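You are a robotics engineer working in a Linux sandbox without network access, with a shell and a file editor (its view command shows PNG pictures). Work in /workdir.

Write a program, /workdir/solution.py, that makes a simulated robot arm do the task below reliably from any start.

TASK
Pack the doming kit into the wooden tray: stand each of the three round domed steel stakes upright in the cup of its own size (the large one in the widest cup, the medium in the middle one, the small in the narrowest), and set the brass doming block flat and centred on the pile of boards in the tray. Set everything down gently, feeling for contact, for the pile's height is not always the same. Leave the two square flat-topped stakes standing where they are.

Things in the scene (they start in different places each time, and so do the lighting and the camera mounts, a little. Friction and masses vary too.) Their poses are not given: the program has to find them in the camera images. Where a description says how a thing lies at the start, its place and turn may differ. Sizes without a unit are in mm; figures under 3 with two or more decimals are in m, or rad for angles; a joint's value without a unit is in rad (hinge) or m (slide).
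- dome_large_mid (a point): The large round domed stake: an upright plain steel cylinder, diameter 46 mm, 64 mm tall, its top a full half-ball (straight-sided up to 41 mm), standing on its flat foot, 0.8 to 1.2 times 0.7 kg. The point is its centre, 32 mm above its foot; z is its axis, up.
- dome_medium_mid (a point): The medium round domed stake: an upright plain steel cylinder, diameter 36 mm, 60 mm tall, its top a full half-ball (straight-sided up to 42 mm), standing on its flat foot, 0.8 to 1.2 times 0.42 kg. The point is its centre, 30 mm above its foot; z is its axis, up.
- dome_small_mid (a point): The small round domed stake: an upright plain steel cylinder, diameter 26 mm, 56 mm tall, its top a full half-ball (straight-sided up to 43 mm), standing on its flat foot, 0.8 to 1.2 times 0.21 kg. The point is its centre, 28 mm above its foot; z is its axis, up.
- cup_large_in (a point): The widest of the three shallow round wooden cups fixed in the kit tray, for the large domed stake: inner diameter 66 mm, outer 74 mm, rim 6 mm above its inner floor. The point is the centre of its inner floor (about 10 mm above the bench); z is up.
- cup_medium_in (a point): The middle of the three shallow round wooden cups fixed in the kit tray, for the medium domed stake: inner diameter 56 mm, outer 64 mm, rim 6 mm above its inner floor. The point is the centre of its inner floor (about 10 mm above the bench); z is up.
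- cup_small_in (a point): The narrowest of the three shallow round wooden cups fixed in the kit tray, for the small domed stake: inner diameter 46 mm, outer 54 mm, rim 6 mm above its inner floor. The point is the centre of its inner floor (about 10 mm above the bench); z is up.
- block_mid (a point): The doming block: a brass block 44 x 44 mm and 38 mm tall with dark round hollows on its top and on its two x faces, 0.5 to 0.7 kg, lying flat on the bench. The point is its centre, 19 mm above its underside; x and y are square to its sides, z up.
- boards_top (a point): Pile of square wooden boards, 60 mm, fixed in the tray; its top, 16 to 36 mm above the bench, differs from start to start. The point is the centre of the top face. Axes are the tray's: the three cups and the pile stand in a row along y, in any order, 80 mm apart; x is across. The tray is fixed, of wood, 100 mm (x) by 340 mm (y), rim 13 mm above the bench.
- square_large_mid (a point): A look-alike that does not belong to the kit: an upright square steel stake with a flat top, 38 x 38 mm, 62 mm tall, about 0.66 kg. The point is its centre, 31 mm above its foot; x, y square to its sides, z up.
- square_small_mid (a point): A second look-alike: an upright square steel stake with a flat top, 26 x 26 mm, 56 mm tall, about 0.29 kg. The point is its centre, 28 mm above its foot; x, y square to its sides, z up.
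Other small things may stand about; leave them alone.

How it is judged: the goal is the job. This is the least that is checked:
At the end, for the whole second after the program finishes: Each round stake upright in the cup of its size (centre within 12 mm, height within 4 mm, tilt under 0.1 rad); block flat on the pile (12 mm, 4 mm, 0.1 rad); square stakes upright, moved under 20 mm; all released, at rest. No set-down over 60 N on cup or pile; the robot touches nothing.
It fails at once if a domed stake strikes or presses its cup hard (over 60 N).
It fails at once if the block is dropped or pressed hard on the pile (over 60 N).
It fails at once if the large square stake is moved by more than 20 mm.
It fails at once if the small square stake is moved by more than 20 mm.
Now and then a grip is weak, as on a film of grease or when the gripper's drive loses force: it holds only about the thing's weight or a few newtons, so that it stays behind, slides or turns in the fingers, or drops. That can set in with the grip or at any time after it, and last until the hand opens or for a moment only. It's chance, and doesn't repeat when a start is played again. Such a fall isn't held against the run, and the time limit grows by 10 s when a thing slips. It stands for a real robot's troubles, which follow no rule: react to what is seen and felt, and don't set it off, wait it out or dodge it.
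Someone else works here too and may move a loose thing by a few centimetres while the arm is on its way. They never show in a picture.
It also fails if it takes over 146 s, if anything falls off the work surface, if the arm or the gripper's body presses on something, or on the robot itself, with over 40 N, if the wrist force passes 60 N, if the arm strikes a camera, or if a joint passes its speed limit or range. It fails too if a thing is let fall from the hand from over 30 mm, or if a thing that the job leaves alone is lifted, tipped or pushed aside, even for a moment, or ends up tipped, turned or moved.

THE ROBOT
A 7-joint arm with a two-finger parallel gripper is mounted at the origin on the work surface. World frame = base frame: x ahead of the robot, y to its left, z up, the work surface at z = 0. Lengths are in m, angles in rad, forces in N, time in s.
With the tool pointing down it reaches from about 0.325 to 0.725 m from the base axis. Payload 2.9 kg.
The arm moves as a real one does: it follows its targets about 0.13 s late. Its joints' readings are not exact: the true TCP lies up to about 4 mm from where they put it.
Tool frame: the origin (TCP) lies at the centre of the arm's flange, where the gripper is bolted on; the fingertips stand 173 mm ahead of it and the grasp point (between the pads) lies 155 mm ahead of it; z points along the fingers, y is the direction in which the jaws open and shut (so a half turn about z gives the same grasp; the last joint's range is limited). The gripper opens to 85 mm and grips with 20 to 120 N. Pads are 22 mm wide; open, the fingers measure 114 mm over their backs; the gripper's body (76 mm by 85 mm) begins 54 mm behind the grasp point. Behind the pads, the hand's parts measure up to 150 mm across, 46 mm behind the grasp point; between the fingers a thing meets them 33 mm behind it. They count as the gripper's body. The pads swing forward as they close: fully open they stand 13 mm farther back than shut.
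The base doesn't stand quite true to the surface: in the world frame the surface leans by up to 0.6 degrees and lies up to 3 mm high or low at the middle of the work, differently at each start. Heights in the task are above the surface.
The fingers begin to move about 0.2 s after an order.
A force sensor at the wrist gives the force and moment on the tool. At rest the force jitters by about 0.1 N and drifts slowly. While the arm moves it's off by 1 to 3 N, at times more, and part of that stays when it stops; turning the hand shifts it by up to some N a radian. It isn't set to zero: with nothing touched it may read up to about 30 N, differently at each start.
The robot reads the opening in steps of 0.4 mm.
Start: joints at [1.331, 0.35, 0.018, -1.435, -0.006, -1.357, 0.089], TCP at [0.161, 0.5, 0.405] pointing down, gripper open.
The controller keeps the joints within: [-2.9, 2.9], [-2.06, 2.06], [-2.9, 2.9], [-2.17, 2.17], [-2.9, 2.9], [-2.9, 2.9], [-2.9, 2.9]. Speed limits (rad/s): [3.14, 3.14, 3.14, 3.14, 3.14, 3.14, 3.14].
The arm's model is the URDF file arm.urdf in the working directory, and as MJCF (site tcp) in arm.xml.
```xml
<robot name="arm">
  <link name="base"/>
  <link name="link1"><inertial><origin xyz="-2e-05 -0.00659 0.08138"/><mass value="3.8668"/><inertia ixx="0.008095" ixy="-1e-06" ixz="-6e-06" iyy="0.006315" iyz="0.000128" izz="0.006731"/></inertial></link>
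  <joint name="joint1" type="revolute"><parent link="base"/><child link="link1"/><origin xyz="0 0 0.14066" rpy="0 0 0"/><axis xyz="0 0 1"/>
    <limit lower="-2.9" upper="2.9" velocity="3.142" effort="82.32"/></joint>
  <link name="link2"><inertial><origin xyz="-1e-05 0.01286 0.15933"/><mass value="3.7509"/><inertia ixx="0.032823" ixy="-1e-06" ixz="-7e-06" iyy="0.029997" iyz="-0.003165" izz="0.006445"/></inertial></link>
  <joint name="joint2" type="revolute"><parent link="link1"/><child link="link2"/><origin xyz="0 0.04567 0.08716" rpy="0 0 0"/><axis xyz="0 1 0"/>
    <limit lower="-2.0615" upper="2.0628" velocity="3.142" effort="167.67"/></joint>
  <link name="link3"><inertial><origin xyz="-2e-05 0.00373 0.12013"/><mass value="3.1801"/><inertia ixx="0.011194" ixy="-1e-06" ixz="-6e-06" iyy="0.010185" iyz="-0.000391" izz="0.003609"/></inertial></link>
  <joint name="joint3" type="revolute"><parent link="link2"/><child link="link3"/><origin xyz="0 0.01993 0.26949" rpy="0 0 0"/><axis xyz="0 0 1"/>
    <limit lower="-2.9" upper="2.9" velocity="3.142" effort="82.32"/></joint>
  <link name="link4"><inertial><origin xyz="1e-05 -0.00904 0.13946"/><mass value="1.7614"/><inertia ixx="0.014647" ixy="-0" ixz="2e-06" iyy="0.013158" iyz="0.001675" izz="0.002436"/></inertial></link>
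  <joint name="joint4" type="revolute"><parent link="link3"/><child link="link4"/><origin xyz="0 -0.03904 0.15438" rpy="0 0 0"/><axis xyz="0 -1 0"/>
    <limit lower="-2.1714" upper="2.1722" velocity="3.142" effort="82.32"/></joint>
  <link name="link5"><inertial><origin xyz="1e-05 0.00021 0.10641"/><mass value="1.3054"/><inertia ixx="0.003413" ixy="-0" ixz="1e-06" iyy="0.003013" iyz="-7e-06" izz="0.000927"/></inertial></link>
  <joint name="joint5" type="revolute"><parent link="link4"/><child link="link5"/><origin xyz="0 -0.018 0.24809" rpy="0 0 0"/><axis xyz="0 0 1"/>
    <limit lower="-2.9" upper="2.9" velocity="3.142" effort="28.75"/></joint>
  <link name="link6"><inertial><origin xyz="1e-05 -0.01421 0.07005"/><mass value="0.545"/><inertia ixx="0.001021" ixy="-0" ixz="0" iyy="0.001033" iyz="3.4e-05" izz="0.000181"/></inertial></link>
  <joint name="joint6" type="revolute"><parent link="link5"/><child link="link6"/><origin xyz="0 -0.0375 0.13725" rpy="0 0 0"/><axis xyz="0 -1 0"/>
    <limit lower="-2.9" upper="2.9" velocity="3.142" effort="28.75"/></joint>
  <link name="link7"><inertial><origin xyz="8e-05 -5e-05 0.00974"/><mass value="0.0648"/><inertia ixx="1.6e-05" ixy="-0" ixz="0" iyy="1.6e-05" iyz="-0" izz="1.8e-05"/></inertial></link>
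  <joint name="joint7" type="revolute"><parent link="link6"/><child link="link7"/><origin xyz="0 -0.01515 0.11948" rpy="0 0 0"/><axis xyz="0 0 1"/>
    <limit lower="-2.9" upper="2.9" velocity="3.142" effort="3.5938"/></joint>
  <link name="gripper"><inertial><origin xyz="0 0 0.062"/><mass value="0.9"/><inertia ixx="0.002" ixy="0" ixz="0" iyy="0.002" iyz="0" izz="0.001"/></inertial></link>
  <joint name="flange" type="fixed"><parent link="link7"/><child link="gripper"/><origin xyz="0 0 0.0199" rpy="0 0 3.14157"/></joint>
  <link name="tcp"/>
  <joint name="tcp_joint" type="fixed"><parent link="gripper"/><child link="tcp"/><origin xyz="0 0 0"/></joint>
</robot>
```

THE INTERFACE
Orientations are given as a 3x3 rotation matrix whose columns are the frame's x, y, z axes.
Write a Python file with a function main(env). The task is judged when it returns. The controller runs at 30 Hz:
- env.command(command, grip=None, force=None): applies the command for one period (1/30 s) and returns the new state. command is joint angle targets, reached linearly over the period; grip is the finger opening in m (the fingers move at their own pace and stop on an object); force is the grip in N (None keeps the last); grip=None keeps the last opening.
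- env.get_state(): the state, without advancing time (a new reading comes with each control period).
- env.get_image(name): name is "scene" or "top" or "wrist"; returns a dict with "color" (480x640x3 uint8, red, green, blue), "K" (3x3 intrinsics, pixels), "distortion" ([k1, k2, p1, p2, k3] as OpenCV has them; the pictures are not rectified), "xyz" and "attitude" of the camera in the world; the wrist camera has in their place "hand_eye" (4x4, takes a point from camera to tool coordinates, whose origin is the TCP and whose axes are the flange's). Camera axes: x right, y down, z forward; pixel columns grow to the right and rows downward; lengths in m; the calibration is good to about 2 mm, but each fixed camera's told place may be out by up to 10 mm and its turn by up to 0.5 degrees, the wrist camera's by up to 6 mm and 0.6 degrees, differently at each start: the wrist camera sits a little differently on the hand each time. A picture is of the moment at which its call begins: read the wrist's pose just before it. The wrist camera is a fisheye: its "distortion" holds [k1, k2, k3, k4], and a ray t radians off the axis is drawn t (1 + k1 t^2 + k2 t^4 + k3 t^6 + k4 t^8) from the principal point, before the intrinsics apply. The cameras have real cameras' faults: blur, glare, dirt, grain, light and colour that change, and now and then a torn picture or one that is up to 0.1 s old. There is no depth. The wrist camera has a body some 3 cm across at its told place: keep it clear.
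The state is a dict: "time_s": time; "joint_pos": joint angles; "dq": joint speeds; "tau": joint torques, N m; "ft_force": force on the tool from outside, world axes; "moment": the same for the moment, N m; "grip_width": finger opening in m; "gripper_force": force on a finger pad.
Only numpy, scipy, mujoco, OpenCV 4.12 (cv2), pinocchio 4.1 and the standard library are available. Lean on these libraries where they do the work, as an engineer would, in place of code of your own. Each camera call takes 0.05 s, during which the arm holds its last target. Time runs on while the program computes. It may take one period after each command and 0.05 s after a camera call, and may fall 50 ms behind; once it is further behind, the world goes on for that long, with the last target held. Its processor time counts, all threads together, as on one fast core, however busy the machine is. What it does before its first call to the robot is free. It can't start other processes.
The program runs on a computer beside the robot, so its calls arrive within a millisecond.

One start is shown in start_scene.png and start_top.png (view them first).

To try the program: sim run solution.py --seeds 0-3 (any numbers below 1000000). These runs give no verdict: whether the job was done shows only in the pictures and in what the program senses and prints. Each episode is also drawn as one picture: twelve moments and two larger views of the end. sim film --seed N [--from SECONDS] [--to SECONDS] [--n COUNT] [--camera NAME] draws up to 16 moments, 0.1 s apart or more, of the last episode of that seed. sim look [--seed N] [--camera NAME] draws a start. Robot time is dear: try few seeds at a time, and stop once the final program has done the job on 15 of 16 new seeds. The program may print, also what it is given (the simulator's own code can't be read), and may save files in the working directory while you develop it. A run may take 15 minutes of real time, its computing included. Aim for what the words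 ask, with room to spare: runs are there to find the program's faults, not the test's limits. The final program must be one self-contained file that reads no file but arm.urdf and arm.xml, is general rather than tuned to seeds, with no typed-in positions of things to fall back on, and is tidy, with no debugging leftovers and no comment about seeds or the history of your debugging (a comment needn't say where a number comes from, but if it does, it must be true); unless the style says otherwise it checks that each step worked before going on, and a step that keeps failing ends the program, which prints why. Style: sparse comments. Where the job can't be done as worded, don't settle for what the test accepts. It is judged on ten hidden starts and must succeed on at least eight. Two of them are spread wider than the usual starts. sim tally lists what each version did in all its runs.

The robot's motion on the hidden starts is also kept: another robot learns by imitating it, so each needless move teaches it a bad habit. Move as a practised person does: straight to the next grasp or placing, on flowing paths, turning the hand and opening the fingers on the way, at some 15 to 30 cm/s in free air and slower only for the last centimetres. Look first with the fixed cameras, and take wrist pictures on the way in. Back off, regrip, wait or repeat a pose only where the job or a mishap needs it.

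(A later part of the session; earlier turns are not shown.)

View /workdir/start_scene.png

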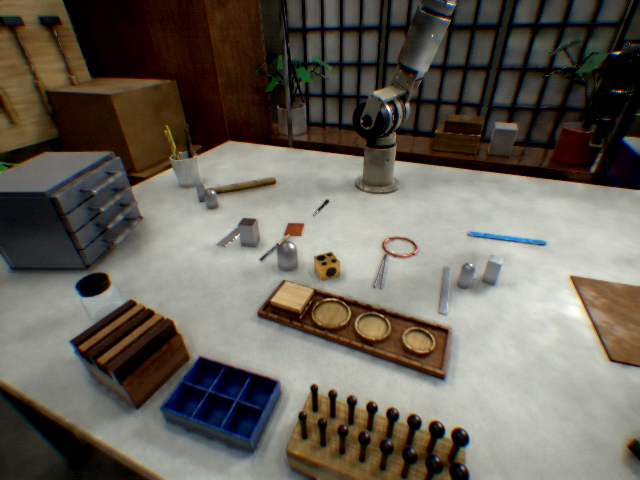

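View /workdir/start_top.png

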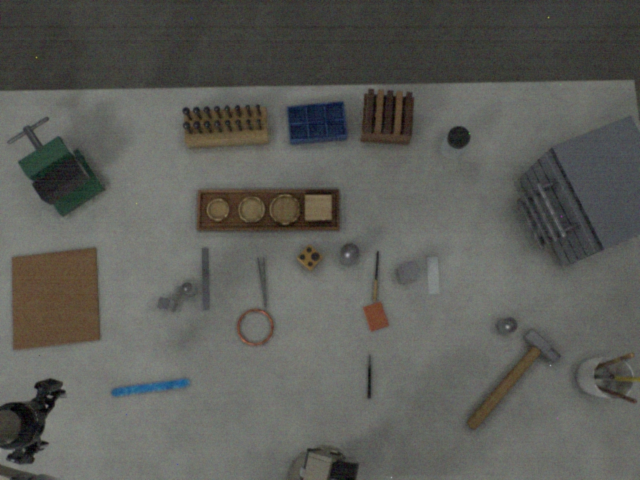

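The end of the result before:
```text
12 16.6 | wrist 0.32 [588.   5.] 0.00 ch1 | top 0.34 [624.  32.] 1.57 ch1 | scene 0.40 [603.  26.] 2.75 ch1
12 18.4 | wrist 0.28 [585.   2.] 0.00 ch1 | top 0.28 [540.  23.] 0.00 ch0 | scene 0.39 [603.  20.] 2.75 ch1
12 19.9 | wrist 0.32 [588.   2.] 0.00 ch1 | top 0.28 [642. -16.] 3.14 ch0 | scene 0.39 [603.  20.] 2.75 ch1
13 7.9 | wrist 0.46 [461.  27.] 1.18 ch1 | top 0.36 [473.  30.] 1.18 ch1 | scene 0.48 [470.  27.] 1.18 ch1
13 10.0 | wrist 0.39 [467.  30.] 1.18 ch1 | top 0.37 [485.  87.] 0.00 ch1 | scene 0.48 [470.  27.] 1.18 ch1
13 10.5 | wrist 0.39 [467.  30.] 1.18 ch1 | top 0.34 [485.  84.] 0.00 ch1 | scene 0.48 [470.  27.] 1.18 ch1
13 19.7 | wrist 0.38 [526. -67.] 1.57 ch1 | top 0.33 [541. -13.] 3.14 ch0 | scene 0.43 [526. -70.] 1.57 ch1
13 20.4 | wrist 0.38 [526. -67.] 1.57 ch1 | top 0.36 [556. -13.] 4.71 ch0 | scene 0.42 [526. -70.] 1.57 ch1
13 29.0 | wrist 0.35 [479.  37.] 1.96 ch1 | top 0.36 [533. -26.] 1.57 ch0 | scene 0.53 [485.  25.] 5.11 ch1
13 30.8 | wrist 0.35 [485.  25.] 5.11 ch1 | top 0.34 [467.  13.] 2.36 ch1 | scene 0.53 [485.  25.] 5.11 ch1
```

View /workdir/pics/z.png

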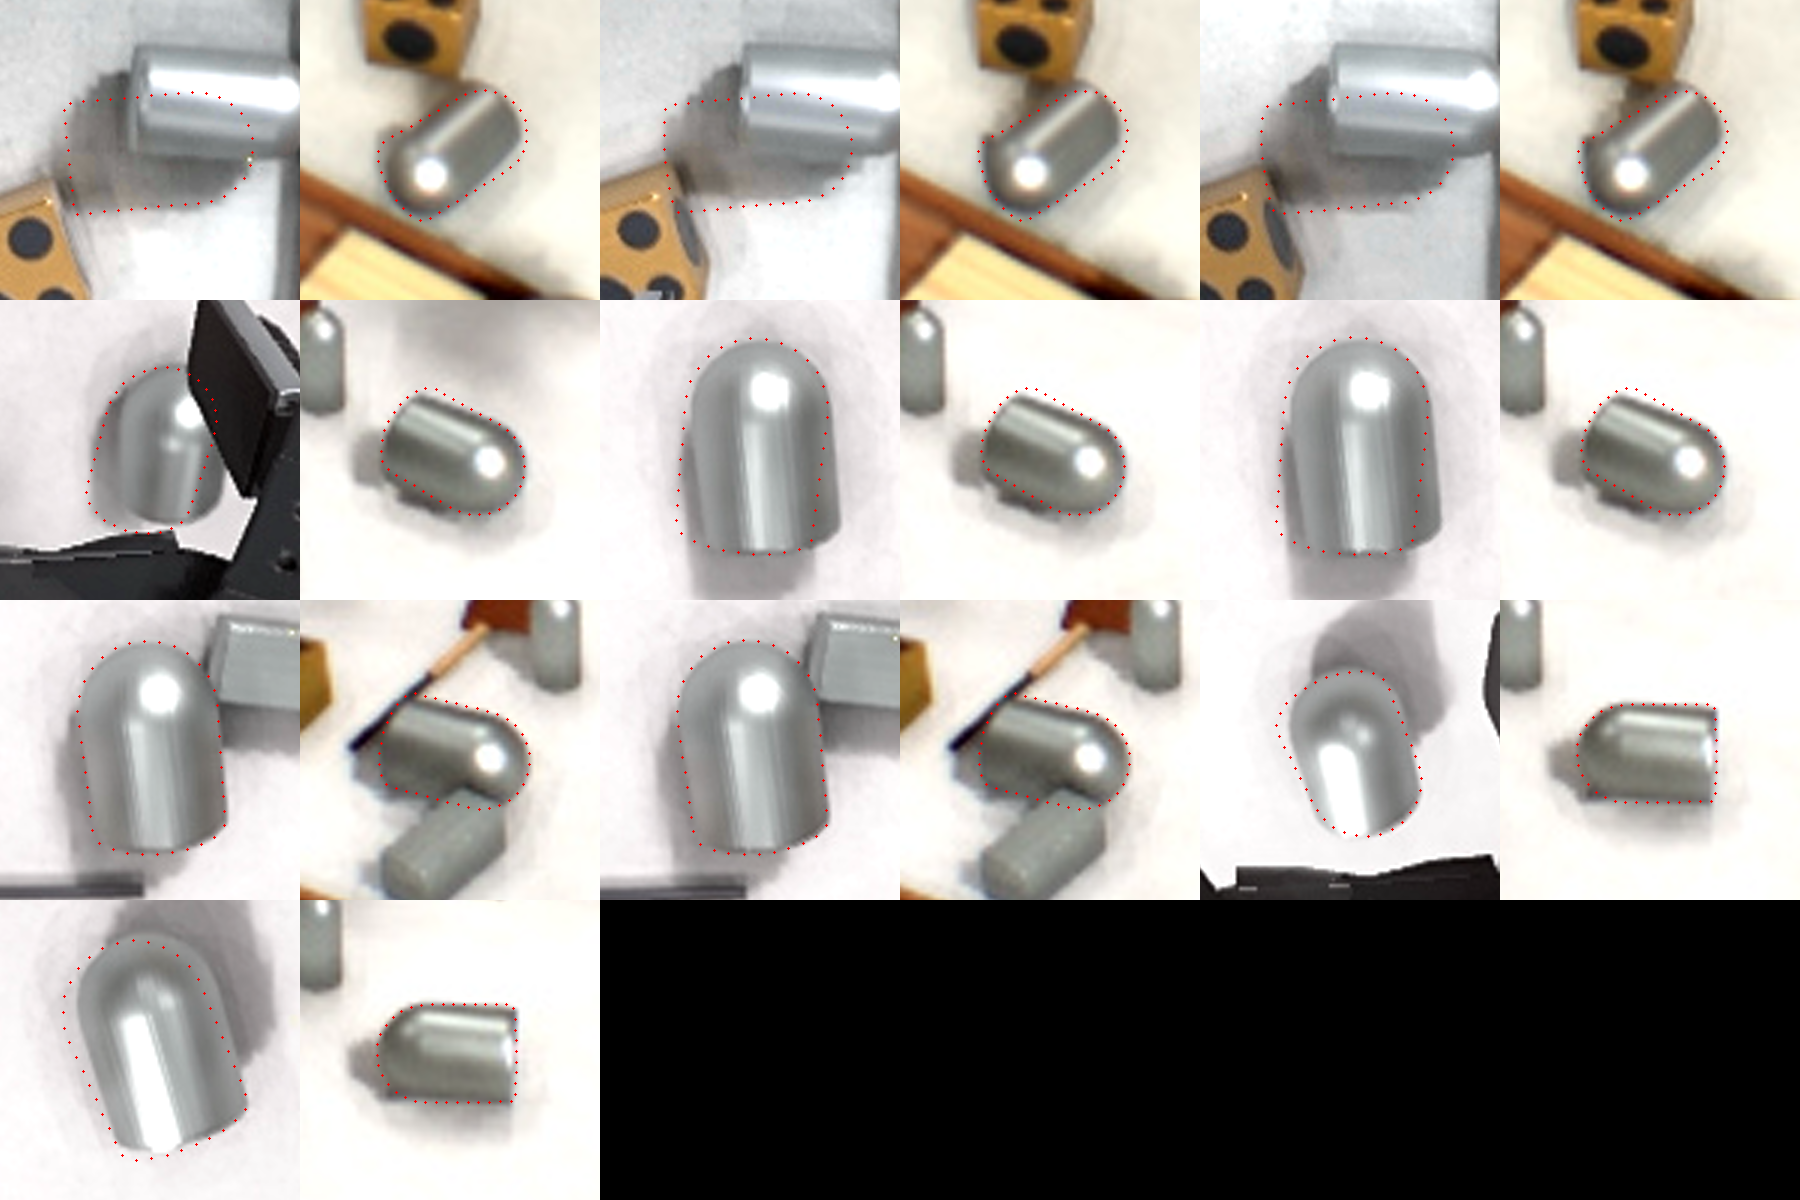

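```bash
cd /workdir && sed -n 1,720p solution.py
```

```bash
cd /workdir && sed -n 720,1130p solution.py
```

```bash
cd /workdir && sed -n 1130,1500p solution.py; cat dev/rec.py; cat dev/ly.py; cat dev/rp.py; sim tally
```

```text
"""Pack the doming kit: three domed stakes into their cups, the brass block onto the pile.

Things are found by matching their silhouettes to edges in the pictures, first from the two fixed
cameras and then from the wrist on the way in. One filter holds their poses and the cameras' errors.
A hand pose is (x, y, z of the grasp point, yaw, tilt from pointing straight down).
"""
import itertools
import os
from collections import Counter, deque
from dataclasses import dataclass

import cv2
import numpy as np
import pinocchio as pin
from scipy.optimize import linear_sum_assignment
from scipy.spatial import cKDTree

cv2.setNumThreads(1)

UP = np.array([0.0, 0.0, 1.0])
WARMTH, GREEN, BLUE = 0, 1, 2
HAND, LOOSE = 1, 2

TRAY_SIZE = (0.100, 0.340, 0.013)
SLOTS = (-0.12, -0.04, 0.04, 0.12)
CUP_FLOOR, CUP_RIM = 0.010, 0.016
PILE_SIDE, PILE_LOW, PILE_HIGH = 0.060, 0.016, 0.036
CENTRED = 0.008

PAD_WIDTH, PAD_THICKNESS, PAD_LENGTH = 0.022, 0.0075, 0.0375
FULL_OPENING, RELEASE_GAP = 0.085, 0.022
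GRASP_POINT = 0.155
GRIP_FORCE, BUMP_FORCE = 80.0, 14.0
NEAREST, FARTHEST = 0.28, 0.76

PERIOD, SHUTTER, READOUT = 1 / 30, 0.05, 0.022
CRUISE, CAREFUL, CREEP, ACCELERATION = 0.27, 0.18, 0.018, 0.7
LOOKOUT = 0.15
MAX_MISHAPS, DEADLINE = 6, 132.0


class Failure(Exception):
    """The job cannot go on."""


class Mishap(Exception):
    """A step went wrong with a thing; it may be tried again."""

    def __init__(self, thing, what):
        super().__init__(f"{thing.name}: {what}")
        self.thing = thing


def turn(yaw):
    c, s = np.cos(yaw), np.sin(yaw)
    return np.array([[c, -s, 0.0], [s, c, 0.0], [0.0, 0.0, 1.0]])


def attitude(pose):
    c, s = np.cos(pose[4]), np.sin(pose[4])
    return turn(pose[3]) @ np.array([[c, 0, -s], [0, -1, 0], [-s, 0, -c]])


def raised(pose, height):
    return pose + [0, 0, height, 0, 0]


def carried(frame, points):
    return points @ frame.rotation.T + frame.translation


def wrap(angle, period=2 * np.pi):
    return (angle + period / 2) % period - period / 2


def grid(xs, ys):
    return np.stack(np.meshgrid(xs, ys, indexing="ij"), -1)


def square(reach, step):
    ticks = np.arange(-round(reach / step), round(reach / step) + 1) * step
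    return grid(ticks, ticks)


def disc(reach, step):
    points = square(reach, step).reshape(-1, 2)
    return points[np.linalg.norm(points, axis=1) < reach + step / 2]


def lifted(xy, z):
    return np.concatenate([xy, np.broadcast_to(z, xy.shape[:-1])[..., None]], -1)


def ring(radius, z, n=36):
    a = np.arange(n) * 2 * np.pi / n
    return lifted(radius * np.c_[np.cos(a), np.sin(a)], z)


def box(sx, sy, z0, z1):
    return np.array(list(itertools.product((-sx / 2, sx / 2), (-sy / 2, sy / 2), (z0, z1))))


def border(sx, sy, z):
    points = grid(*[np.linspace(-s / 2, s / 2, int(s / 0.012) + 2) for s in (sx, sy)])
    return lifted(np.vstack([points[0], points[-1], points[1:-1, 0], points[1:-1, -1]]), z)


def outline(cloud, eye, count, keep=None):
    """Evenly spaced points on the silhouette of a convex body, and the silhouette's direction there."""
    rays = cloud - eye
    axis = rays.mean(0)
    axis /= np.linalg.norm(axis)
    side = np.array([axis[2], 0.0, -axis[0]])
    flat = rays @ np.c_[side, pin.skew(axis) @ side] / (rays @ axis)[:, None]
    hull = cv2.convexHull(np.float32(flat * 1000), returnPoints=False).ravel()
    hull = np.r_[hull, hull[0]]
    along = np.r_[0, np.cumsum(np.linalg.norm(np.diff(flat[hull], axis=0), axis=1))]
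    at = (np.arange(count) + 0.5) / count * along[-1]
    k = np.searchsorted(along, at) - 1
    edge = cloud[hull[k + 1]] - cloud[hull[k]]
    points = cloud[hull[k]] + edge * ((at - along[k]) / (along[k + 1] - along[k]))[:, None]
    kept = keep(points) if keep else slice(None)
    return points[kept], (edge / np.linalg.norm(edge, axis=1, keepdims=True))[kept]


def sample(image, uv):
    return cv2.remap(image, np.asarray(uv, np.float32), None, cv2.INTER_LINEAR)


def morph(image, operation, size):
    return cv2.morphologyEx(image, operation, np.ones((size, size), np.uint8))


def fingertip(opening):
    """How far the fingertips stand ahead of the TCP; the pads swing on a link."""
    return 0.1162 + np.sqrt(0.0575 ** 2 - (opening / 2 - 0.0057) ** 2)


def hand_clouds(opening):
    """Convex pieces that cover the hand as the wrist camera sees it, in the tool frame."""
    tip, half = fingertip(opening), opening / 2
    pad = box(PAD_WIDTH, 0.012, tip - 0.045, tip) + [0, half + 0.006, 0]
    knuckle = box(0.034, 0.014, tip - 0.052, tip - 0.043) + [0, half + 0.008, 0]
    inner = np.vstack([knuckle, box(0.039, 0.014, 0.07, 0.07) + [0, 0.013, 0]])
    outer = np.vstack([knuckle, knuckle + [0, 0.018, -0.009], box(0.03, 0.03, 0.05, 0.065) + [0, 0.05, 0]])
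    return [box(0.076, 0.085, 0.03, 0.066)] + [c * [1, side, 1] for c in (pad, inner, outer) for side in (-1, 1)]


def hand_boxes(opening, load=None):
    """Corners of boxes round the finger, linkage, body, camera and load, in the tool frame folded about y = 0."""
    tip, half = fingertip(opening), opening / 2
    boxes = [[(-0.012, half, 0.1), (0.012, half + 0.0145, tip)],
             [(-0.020, -1, 0.0), (0.020, max(half + 0.033, 0.064), tip - 0.038)],
             [(-0.040, -1, -0.2), (0.040, 0.043, 0.101)],
             [(0.0, -1, -0.02), (0.100, 0.032, 0.052)]]
    if load is not None:
        boxes.append([load.min(0), load.max(0)])
    return np.float32(boxes)


def underside(boxes, tilt):
    """Height of the lowest corner of the boxes above the grasp point."""
    return (-boxes[..., 0] * np.sin(tilt)).min(1) + (GRASP_POINT - boxes[:, 1, 2]) * np.cos(tilt)


def gaps(poses, boxes, points):
    """Distance from the hand at each pose to each point near the poses; negative if inside."""
    near = (points[:, :2] > poses[:, :2].min(0) - 0.17) & (points[:, :2] < poses[:, :2].max(0) + 0.17)
    points = np.vstack([points[near.all(1)], -UP])
    local = np.float32((points - poses[:, None, :3]) @ np.array([attitude(pose) for pose in poses]))
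    x, y, z = local[..., 0], np.abs(local[..., 1]), local[..., 2] + GRASP_POINT
    nearest = np.ones_like(x)
    for low, high in boxes:
        dx, dy, dz = (np.maximum(a - v, v - b) for v, a, b in zip((x, y, z), low, high))
        outside = np.sqrt(np.maximum(dx, 0) ** 2 + np.maximum(dy, 0) ** 2 + np.maximum(dz, 0) ** 2)
        nearest = np.minimum(nearest, outside + np.minimum(np.maximum(np.maximum(dx, dy), dz), 0))
    return nearest


@dataclass(eq=False)
class Thing:
    name: str
    width: float
    height: float
    domed: bool = False
    mass: float = 0.0
    cup_radius: float = 0.0
    channel: int = GREEN
    index: int = 0
    lying: bool = False
    packed: bool = False
    spare: float = 0.0

    def __post_init__(self):
        r = self.width / 2
        if self.domed:
            dome = [ring(r * np.cos(a), self.height - r + r * np.sin(a)) for a in np.linspace(0, np.pi / 2, 9)]
            self.cloud = np.vstack([ring(r, 0), ring(r, 0.02)] + dome)
        else:
            self.cloud = box(self.width, self.width, 0, self.height)
        self.grasp_height = max(self.height - 0.026, 0.036) if self.domed else 0.029
        self.opening = self.width + 0.030

    def shape(self, lying):
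        """Hull points about the thing's spot on the bench; a lying stake's dome points along x."""
        if not lying:
            return self.cloud
        x, y, z = self.cloud.T
        return np.c_[z - self.height / 2, y, self.width / 2 - x]


@dataclass
class Part:
    """A convex body to be matched to a picture; index is where the filter keeps its pose."""
    cloud: np.ndarray
    index: int = None
    channel: int = GREEN
    polarity: int = 1
    count: int = 32
    behind: int = HAND
    is_pile: bool = False
    keep: object = None


class View:
    """One picture, its lens and the camera's pose."""

    def __init__(self, name, picture, tool=None, twist=np.zeros(6), opening=None):
        self.name, self.tool, self.twist, self.opening = name, tool, twist, opening
        self.color = picture["color"]
        self.K = np.float32(picture["K"])
        self.lens = np.float32(picture["distortion"])
        if tool is None:
            self.told = pin.SE3(np.array(picture["attitude"]), np.array(picture["xyz"]))
        else:
            self.told = tool * pin.SE3(np.array(picture["hand_eye"]))
        self.coarse = 1.0 if tool is None else 1.6
        self.hidden = np.zeros(self.color.shape[:2], np.uint8)
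        self.cache = {}
        self.correct(np.zeros(6))

    def correct(self, error):
        pose = self.told * pin.SE3(pin.exp3(error[3:]), error[:3])
        self.R, self.eye = pose.rotation.copy(), pose.translation.copy()

    def project(self, points):
        x, y, z = ((points - self.eye.astype(points.dtype)).reshape(-1, 3) @ self.R.astype(points.dtype)).T
        k = self.lens
        if self.tool is None:
            z = np.maximum(z, 0.05)
            r2 = (x * x + y * y) / (z * z)
            scale = (1 + r2 * (k[0] + r2 * (k[1] + r2 * k[4]))) / z
        else:
            r = np.sqrt(x * x + y * y) + 1e-9
            t = np.arctan2(r, z)
            t2 = np.minimum(t * t, 2.5)
            scale = t * (1 + t2 * (k[0] + t2 * (k[1] + t2 * (k[2] + t2 * k[3])))) / r
        uv = np.stack([x * scale * self.K[0, 0] + self.K[0, 2], y * scale * self.K[1, 1] + self.K[1, 2]], -1)
        return uv.reshape(points.shape[:-1] + (2,))

    def trace(self, part):
        """The part's silhouette: points, pixels, outward normals, and pixels moved along them per metre."""
        points, tangents = outline(part.cloud, self.eye, part.count, part.keep)
        probes = self.project(points[:, None] + 1e-4 * np.vstack([np.zeros(3), np.eye(3)]))
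        uv = probes[:, 0]
        slope = (probes[:, 1:] - uv[:, None]) / 1e-4
        along = np.einsum("ni,nij->nj", tangents, slope)
        normal = np.c_[along[:, 1], -along[:, 0]] / (np.linalg.norm(along, axis=1, keepdims=True) + 1e-9)
        return points, uv, normal, np.einsum("nij,nj->ni", slope, normal)

    def visible(self, uv, behind=HAND):
        h, w = self.hidden.shape
        u, v = np.rint(uv[..., 0]).astype(int), np.rint(uv[..., 1]).astype(int)
        inside = (u > 4) & (u < w - 5) & (v > 4) & (v < h - 5)
        return inside & (self.hidden[v.clip(0, h - 1), u.clip(0, w - 1)] & behind == 0)

    def paint(self, image, cloud, value, margin):
        hull = cv2.convexHull(np.int32(np.rint(self.project(cloud).clip(-2000, 2000))))
        cv2.fillConvexPoly(image, hull, value)
        cv2.polylines(image, [hull], True, value, 2 * margin + 1)

    def edges(self, channel, blur=1.0):
        """The brightness gradient scaled so that the crest of any clear edge is nearly 1, and unscaled."""
        if (channel, blur) not in self.cache:
            if channel == WARMTH:
                grey = 100 + 150 * self.warmth()
            else:
                mix = [[0.0, 0.15, 0.85]] if channel == BLUE else [[0.2, 0.6, 0.2]]
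                grey = cv2.transform(np.float32(self.color), np.float32(mix))
            grey = cv2.GaussianBlur(grey, (0, 0), blur)
            gx, gy = cv2.Sobel(grey, -1, 1, 0, scale=1 / 8), cv2.Sobel(grey, -1, 0, 1, scale=1 / 8)
            size = cv2.magnitude(gx, gy)
            grain = float(np.percentile(size[::7, ::7], 35))
            floor = cv2.blur(grey, (9, 9)) * (0.012 / blur) + (2 * grain + 0.05)
            scale = morph(size, cv2.MORPH_DILATE, 2 * int(2 * blur) + 1) + floor
            self.cache[channel, blur] = cv2.merge([gx / scale, gy / scale]), cv2.merge([gx, gy])
        return self.cache[channel, blur]

    @staticmethod
    def agreement(gradient, nx, ny, polarity):
        """Polarity is 1 for a body darker than its ground, -1 for a lighter one and 0 if unknown."""
        across = gradient[..., 0] * nx + gradient[..., 1] * ny
        along = gradient[..., 0] * ny - gradient[..., 1] * nx
        across = np.maximum(polarity * across, -0.6 * polarity * across) if polarity else np.abs(across)
        return across - 0.8 * np.abs(along)

    def match(self, part, shifts, blur=1.0):
        """How well the part's silhouette follows the picture's edges, for each shift of the part."""
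        points, _, normal, _ = self.trace(part)
        uv = self.project(np.float32(points) + np.float32(shifts @ np.eye(3)[:shifts.shape[1]])[:, None])
        value = self.agreement(sample(self.edges(part.channel, blur)[0], uv), *np.float32(normal.T), part.polarity)
        seen = self.visible(uv, part.behind)
        return (value * seen).sum(1) / np.maximum(seen.sum(1), 0.7 * len(points))

    def find_edges(self, part, uv, normal, span):
        """Distance along each normal to the best edge within the span, and trust in it."""
        steps = np.arange(-span - 1, span + 1.01, 0.5)
        scaled, raw = (sample(g, uv[:, None] + steps[:, None] * normal[:, None]) for g in self.edges(part.channel))
        slope = np.abs(np.einsum("nsi,ni->ns", raw, normal))
        before, here, after = slope[:, :-4], slope[:, 2:-2], slope[:, 4:]
        value = self.agreement(scaled, normal[:, :1], normal[:, 1:], part.polarity)[:, 2:-2]
        value = value * ((here >= slope[:, 1:-3]) & (here >= slope[:, 3:-1]))
        steps = steps[2:-2]
        best = np.arange(len(uv)), np.argmax(value * np.exp(-0.5 * (steps / span) ** 2), 1)
        bend = np.maximum(2 * here[best] - before[best] - after[best], 1e-6)
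        offset = steps[best[1]] + np.clip(0.5 * (after[best] - before[best]) / bend, -0.5, 0.5)
        return offset, np.maximum(value[best], 0)

    def shade(self):
        """By what share each pixel is darker than the bench around it."""
        grey = cv2.GaussianBlur(np.float32(self.color[..., GREEN]), (0, 0), 1.0) + 3
        small = cv2.medianBlur(np.uint8(grey[2::4, 2::4].clip(0, 255)), 5)
        bench = cv2.blur(np.float32(morph(small, cv2.MORPH_CLOSE, 15)), (5, 5))
        return 1 - grey / cv2.resize(bench, grey.shape[::-1])

    def glint(self):
        """Strength of small bright spots nearby, such as a lamp's highlight on a dome."""
        grey = cv2.GaussianBlur(np.float32(self.color[..., GREEN]), (0, 0), 0.8) + 5
        return morph(grey / morph(grey, cv2.MORPH_OPEN, 7) - 1, cv2.MORPH_DILATE, 7)

    def warmth(self):
        """How much redder than the bench each pixel is: high on wood and brass, nil on steel."""
        c = cv2.GaussianBlur(np.float32(self.color), (0, 0), 1.0) + 6
        tint = (c[..., 0] - c[..., 2]) / (c[..., 0] + c[..., 2])
        return tint - np.median(tint[150:350:5, 150:490:5])


class World:
    """Kalman filter over the cameras' errors, the bench's lean, the pile's height and all poses (x, y, z, yaw)."""

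    CAMERA = {"top": slice(0, 6), "scene": slice(6, 12), "wrist": slice(12, 18)}
    BENCH, PILE, TRAY = 18, 21, 22
    MIDDLE = np.array([0.5, 0.0])

    def __init__(self):
        self.block = Thing("block", 0.044, 0.038, mass=0.60, channel=BLUE)
        self.kit = [Thing("large stake", 0.046, 0.064, True, 0.70, 0.037),
< truncated lines 358-468 >
...np.diag([4, 10, 10]), weighted.T)
        quality = np.sum(trust * (np.abs(offset) < 1.5)) / max(seen.sum(), 0.5 * len(uv))
        return J.T @ W @ J, J.T @ W @ offset, quality

    def fit(self, view, parts, spans=(4, 3, 2), guess=None, least=0.0):
        """Iterated filter update, kept if the first of parts() fits well enough; guess is (index, offsets)."""
        n = len(self.x)
        prior = np.zeros((n + 6, n + 6))
        prior[:n, :n] = self.P
        # Six more entries hold this picture's own pose error, mostly from its unknown age.
        jitter = [1e-5] * 6 if view.tool is None else [0.0007] * 3 + [0.0015] * 3
        prior[n:, n:] = np.diag(jitter) ** 2 + 0.03 ** 2 * np.outer(view.twist, view.twist)
        information = np.linalg.inv(prior)
        start, step = self.x.copy(), np.zeros(n + 6)
        if guess:
            step[guess[0]:guess[0] + len(guess[1])] = guess[1]
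        for span in spans:
            self.x = start + step[:n]
            view.correct(self.x[self.CAMERA[view.name]] + step[n:])
            H, g, quality = zip(*(self.constraints(view, part, span, n + 6) for part in parts()))
            total = information + sum(H)
            step += np.linalg.solve(total, sum(g) - information @ step)
        good = quality[0] >= least
        self.x = start + step[:n] * good
        if good:
            self.P = np.linalg.inv(total)[:n, :n]
        self.aim(view)
        return good

    def camera_guess(self, view, shift):
        return self.CAMERA[view.name].start, -shift @ view.R[:len(shift)]

    def find_tray(self, top, scene):
        cell = 0.005
        cells = grid(np.arange(0.1, 1.0, cell), np.arange(-0.65, 0.65, cell))
        wood = np.clip(sample(top.warmth(), top.project(lifted(cells, 0.01))) / 0.12, 0, 1)
        window = square(0.2, cell)
        half = len(window) // 2
        found = []
        for yaw in np.arange(-np.pi / 2, np.pi / 2, 0.04):
            beyond = (np.abs(window @ turn(yaw)[:2, :2]) - np.array(TRAY_SIZE[:2]) / 2).max(-1)
            inside, around = beyond < 0, (beyond > 0) & (beyond < 0.02)
            score = cv2.matchTemplate(wood, np.float32(inside / inside.sum() - around / around.sum()), cv2.TM_CCORR)
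            i, j = np.unravel_index(score.argmax(), score.shape)
            found.append((score[i, j], *cells[i + half, j + half], 0.0, yaw))
        self.tray[:] = max(found)[1:]
        if max(found)[0] < 0.45 or not self.fit(top, self.tray_parts, least=0.2):
            return False
        shifts = disc(0.04, 0.002)
        score = self.aim(scene).match(self.tray_parts()[0], shifts)
        self.fit(scene, self.tray_parts, (3,), self.camera_guess(scene, shifts[score.argmax()]))
        fits = [[sum(self.aim(view).match(self.slot_part(thing, y), disc(0.004, 0.002)).max() for view in (top, scene))
                 for y in SLOTS] for thing in self.kit]
        self.slot = {self.kit[a]: SLOTS[b] for a, b in zip(*linear_sum_assignment(fits, maximize=True))}
        return all(self.fit(view, self.tray_parts, least=0.2) for view in (top, scene))

    def score_map(self, views, thing, cells, wanted, lying=False, floor=-1.0):
        """The views' mean score for the thing at each wanted cell, and its best yaw there."""
        yaws = np.arange(16) * np.pi / 8 if lying else np.zeros(1) if thing.domed else np.arange(5) * np.pi / 10
        spots = lifted(cells, self.support(cells, lying))[wanted]
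        weights = np.array([1.0 if view.tool is None else 2.0 for view in views])
        total = np.zeros((len(yaws),) + wanted.shape, np.float32)
        for view, weight in zip(views, weights / weights.sum()):
            tiles = spots[:, :2] // (0.16 if view.tool is None else 0.08) @ [1, 100] + 0.5 * (spots[:, 2] > 0)
            scores = np.zeros((len(yaws), len(spots)))
            for tile in np.unique(tiles):
                here = tiles == tile
                middle = spots[here].mean(0)
                for k, yaw in enumerate(yaws):
                    part = self.part(view, thing, np.r_[middle, yaw], lying, 24)
                    scores[k, here] = view.match(part, spots[here] - middle, view.coarse)
            layers = np.zeros_like(total)
            layers[:, wanted] = np.maximum(scores, floor)
            total += [weight * (layer + morph(layer, cv2.MORPH_DILATE, 3)) / 2 for layer in layers]
        return total.max(0) * wanted, yaws[total.argmax(0)]

    def under(self, view, image, cells, height):
        return sample(image, self.aim(view).project(np.float32(lifted(cells, self.bench(cells) + height))))

    def find_things(self, top, scene):
        cells = grid(np.arange(0.15, FARTHEST, 0.003), np.arange(-0.62, 0.62, 0.003))
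        reach = np.linalg.norm(cells, axis=-1)
        shade = cv2.blur(scene.shade(), (5, 5))
        shade = np.array([self.under(scene, shade, cells, z) for z in (0.008, 0.025, 0.055)])
        free = (reach > NEAREST) & (reach < FARTHEST) & ~self.over_tray(cells)
        free &= (shade[:2].min(0) > 0.04) & (shade.max(0) > 0.12)
        free &= self.under(top, morph(cv2.blur(top.shade(), (5, 5)), cv2.MORPH_DILATE, 15), cells, 0.03) > 0.15
        warmth = self.under(top, cv2.blur(top.warmth(), (7, 7)), cells, 0.035)
        glint = self.under(top, top.glint(), cells, 0.05).clip(0, 0.4)
        for group in (self.kit, self.squares):
            maps = []
            for thing in group:
                if thing is self.block:
                    likely, bonus = warmth > 0.06, 0.5 * glint + 0.5 * warmth.clip(0, 0.2)
                elif thing.domed:
                    likely, bonus = (warmth < 0.1) & (glint > 0.1), 0.5 * glint
                else:
                    likely, bonus = warmth < 0.1, 0.8 * shade.min(0).clip(0, 0.15)
                score, yaw = self.score_map((top, scene), thing, cells, free & likely)
                maps.append((score + bonus * (free & likely), yaw))
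            anything = np.max([score for score, _ in maps], 0)
            spots = []
            for _ in range(len(group) + 4):
                near = np.linalg.norm(cells - cells.reshape(-1, 2)[anything.argmax()], axis=-1)
                spots.append([np.argmax(np.where(near < 0.015, score, -1)) for score, _ in maps])
                anything[near < 0.04] = -1
            fits = np.array([[score.flat[k] for k, (score, _) in zip(spot, maps)] for spot in spots]).T
            for a, b in zip(*linear_sum_assignment(fits, maximize=True)):
                if group is self.kit and fits[a, b] < 0.38:
                    return False
                xy = cells.reshape(-1, 2)[spots[b][a]]
                self.relocate(group[a], np.r_[xy, 0, maps[a][1].flat[spots[b][a]]])
                free &= np.linalg.norm(cells - xy, axis=-1) > 0.045
            for view in (top, scene):
                self.fit(view, lambda: [self.part(view, thing) for thing in group], (3, 2, 2))
        self.first, self.origins = {"top": top, "scene": scene}, np.array([self.xy(thing) for thing in self.kit])
        return True

    def find_clutter(self, top, scene):
        """Clutter stands up where both cameras see something other than bench; litter is anything seen from above."""
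        cells = grid(np.arange(0.1, 0.9, 0.007), np.arange(-0.7, 0.7, 0.007))
        heights = np.arange(0.004, 0.13, 0.01)
        solid = True
        for view in (top, scene):
            warmth = view.warmth()
            stuff = np.uint8((view.shade() > 0.25) | (np.abs(warmth) > 0.13))
            marks = stuff | (np.linalg.norm(view.edges(GREEN)[0], axis=-1) > 0.4)
            bulky = morph(marks, cv2.MORPH_CLOSE, 13) & (np.abs(cv2.blur(warmth, (9, 9)) + 0.04) < 0.16)
            stuff = morph(stuff, cv2.MORPH_CLOSE, 3) | morph(cv2.medianBlur(bulky, 9), cv2.MORPH_OPEN, 35)
            if view is top:
                for cloud in [self.body(thing) for thing in self.things] + [self.tray_parts()[0].cloud]:
                    self.aim(view).paint(stuff, cloud, 0, 2)
                    view.paint(marks, cloud, 0, 2)
                self.litter = cKDTree(cells[self.under(view, cv2.medianBlur(marks, 3), cells, 0) > 0])
            solid &= np.array([self.under(view, stuff, cells, z) for z in heights]) > 0
        tall = cv2.medianBlur(np.uint8(np.cumprod(solid, 0).sum(0)), 3)
        spots = cells[tall > 1]
        self.clutter = lifted(spots, self.bench(spots) + heights[tall[tall > 1] - 1])

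    def calibrate_wrist(self, view):
        """The pads stand at known places on the hand, so they show how the camera sits on it."""
        tip = fingertip(view.opening)

        def near_tip(points):
            x, _, z = carried(view.tool.inverse(), points).T
            return z > tip - np.where(x < 0, 0.018, 0.007)

        pad = box(PAD_WIDTH, PAD_THICKNESS, tip - PAD_LENGTH, tip) + [0, (view.opening + PAD_THICKNESS) / 2, 0]
        pads = [Part(carried(view.tool, pad * [1, side, 1]), count=70, keep=near_tip) for side in (-1, 1)]
        shifts = np.vstack([lifted(disc(0.010, 0.001), z) for z in np.arange(-3, 4) * 0.002])
        scores = np.array([self.aim(view).match(pad, shifts) for pad in pads])
        best = scores.sum(0).argmax()
        guess = self.camera_guess(view, shifts[best])
        return scores[:, best].min() > 0.2 and self.fit(view, lambda: pads, (3, 3, 2, 2), guess, 0.3)

    def mask(self, view, held=None):
        self.aim(view)
        for thing in self.things:
            if thing is not held:
                view.paint(view.hidden, self.body(thing), LOOSE, 3)
        for cloud in hand_clouds(view.opening) if view.tool else ():
            view.paint(view.hidden, carried(view.tool, cloud), HAND, 3)
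        return view

    def search(self, view, thing, reach):
        """The best match for the thing within reach of where it is thought to be: score and change of pose."""
        pose = self.pose(thing)
        shifts = disc(reach, 0.003)
        for other in self.things:
            if other is not thing:
                apart = np.linalg.norm(pose[:2] + shifts - self.xy(other), axis=1)
                shifts = shifts[(apart > 0.025) | (np.linalg.norm(shifts, axis=1) < 0.004)]
        turns = [0.0] if reach < 0.02 or (thing.domed and not thing.lying) else np.arange(-2, 4) * np.pi / 12
        scores = np.array([view.match(self.part(view, thing, pose + [0, 0, 0, extra], count=32), shifts, view.coarse)
                           for extra in turns])
        k, n = np.unravel_index(scores.argmax(), scores.shape)
        return scores[k, n], np.r_[shifts[n], 0, turns[k]]

    def in_view(self, view, thing):
        return view.visible(view.trace(self.part(view, thing))[1]).mean() > 0.6

    def refine(self, view, thing, least, spans=(4, 3, 2), change=np.zeros(4)):
        return self.fit(view, lambda: [self.part(view, thing)], spans, (thing.index, change), least)

    def track(self, view, thing, least=0.3):
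        """Update the thing from a wrist picture; returns whether it was seen, and whether it had moved."""
        self.loosen(thing.index, 0.002)
        score, change = self.search(view, thing, 0.009)
        far_score, far_change = self.search(view, thing, 0.06) if score < 0.45 and thing in self.kit else (0, None)
        if far_score < max(score + 0.08, least + 0.05):
            return score > least - 0.05 and self.refine(view, thing, least, change=change), False
        # An old picture shows things displaced against the camera's motion: such a move must be seen twice.
        ray = self.foot(thing) - view.eye
        drift = view.R @ view.twist[:3] + np.cross(view.R @ view.twist[3:], ray)
        drift = (drift - ray * drift[2] / ray[2])[:2]
        pose = self.pose(thing) + far_change
        earlier, self.suspect[thing] = self.suspect.get(thing, np.inf), pose[:2]
        if np.linalg.norm(far_change[:2] - np.linspace(0, 0.12, 13)[:, None] * drift, axis=1).min() < 0.006:
            if np.linalg.norm(pose[:2] - earlier) > 0.005:
                return False, False
        self.relocate(thing, pose)
        return self.refine(view, thing, least), True

    def track_tray(self, view):
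        shifts = disc(0.014, 0.002)
        score = sum(view.match(part, shifts) for part in self.tray_parts())
        self.loosen(self.TRAY, 0.002)
        return self.fit(view, self.tray_parts, guess=(self.TRAY, shifts[score.argmax()]), least=0.3)

    def confirm(self, view, thing):
        """Whether the picture shows the thing standing centred in its place."""
        before = self.x.copy(), self.P.copy()
        self.loosen(thing.index, 0.002)
        score, change = self.search(view, thing, 0.009)
        if score > 0.25 and self.fit(view, lambda: [self.part(view, thing)] + self.tray_parts(),
                                     guess=(thing.index, change), least=0.3) and self.is_seated(thing):
            return True
        self.x, self.P = before
        return False

    def changed(self, views, cells):
        """Cells where both fixed cameras see something new since the start, or where the kit stood then."""
        new = True
        for view in views:
            now, then = (np.log(cv2.GaussianBlur(np.float32(v.color), (0, 0), 1.5) + 10)
                         for v in (view, self.first[view.name]))
            change = np.abs(now - then - np.median((now - then)[150:350:5, 150:490:5], (0, 1))).max(-1)
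            change = morph(change, cv2.MORPH_DILATE, 5)
            new &= np.maximum(*(self.under(view, change, cells, z) for z in (0.018, 0.04))) > 0.14
        return new | (np.linalg.norm(cells[..., None, :] - self.origins, axis=-1).min(-1) < 0.03)

    def best_spot(self, views, thing, cells):
        """The likeliest pose of a thing that has got away: score, pose and whether it is lying."""
        reach = np.linalg.norm(cells, axis=-1)
        wanted = (reach > NEAREST) & (reach < FARTHEST + 0.04) & self.changed(views[-2:], cells)
        for other in self.things:
            if other is not thing:
                wanted &= np.linalg.norm(cells - self.xy(other), axis=-1) > (other.width + thing.width) / 2 - 0.004
        found = []
        for lying in (False, True)[:1 + thing.domed]:
            score, yaw = self.score_map([self.aim(view) for view in views], thing, cells, wanted, lying, 0.15)
            xy = cells.reshape(-1, 2)[score.argmax()]
            found.append((score.max() - 0.02 * lying, np.r_[xy, self.support(xy, lying), yaw.flat[score.argmax()]], lying))
        return max(found, key=lambda spot: spot[0])

    def find_near(self, wrist, top, scene, thing, centre):
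        for reach, least in ((0.05, 0.38), (0.15, 0.26)):
            score, pose, lying = self.best_spot((wrist, top, scene), thing, centre + square(reach, 0.003))
            if score > least:
                thing.lying = lying
                self.relocate(thing, pose, (0.01, 0.01, 0.005 if pose[2] else 0.0015, 0.3))
                if self.in_view(wrist, thing) and self.refine(wrist, thing, 0.35, (6, 4, 3, 2)):
                    self.refine(scene, thing, 0.3, (2,))
```

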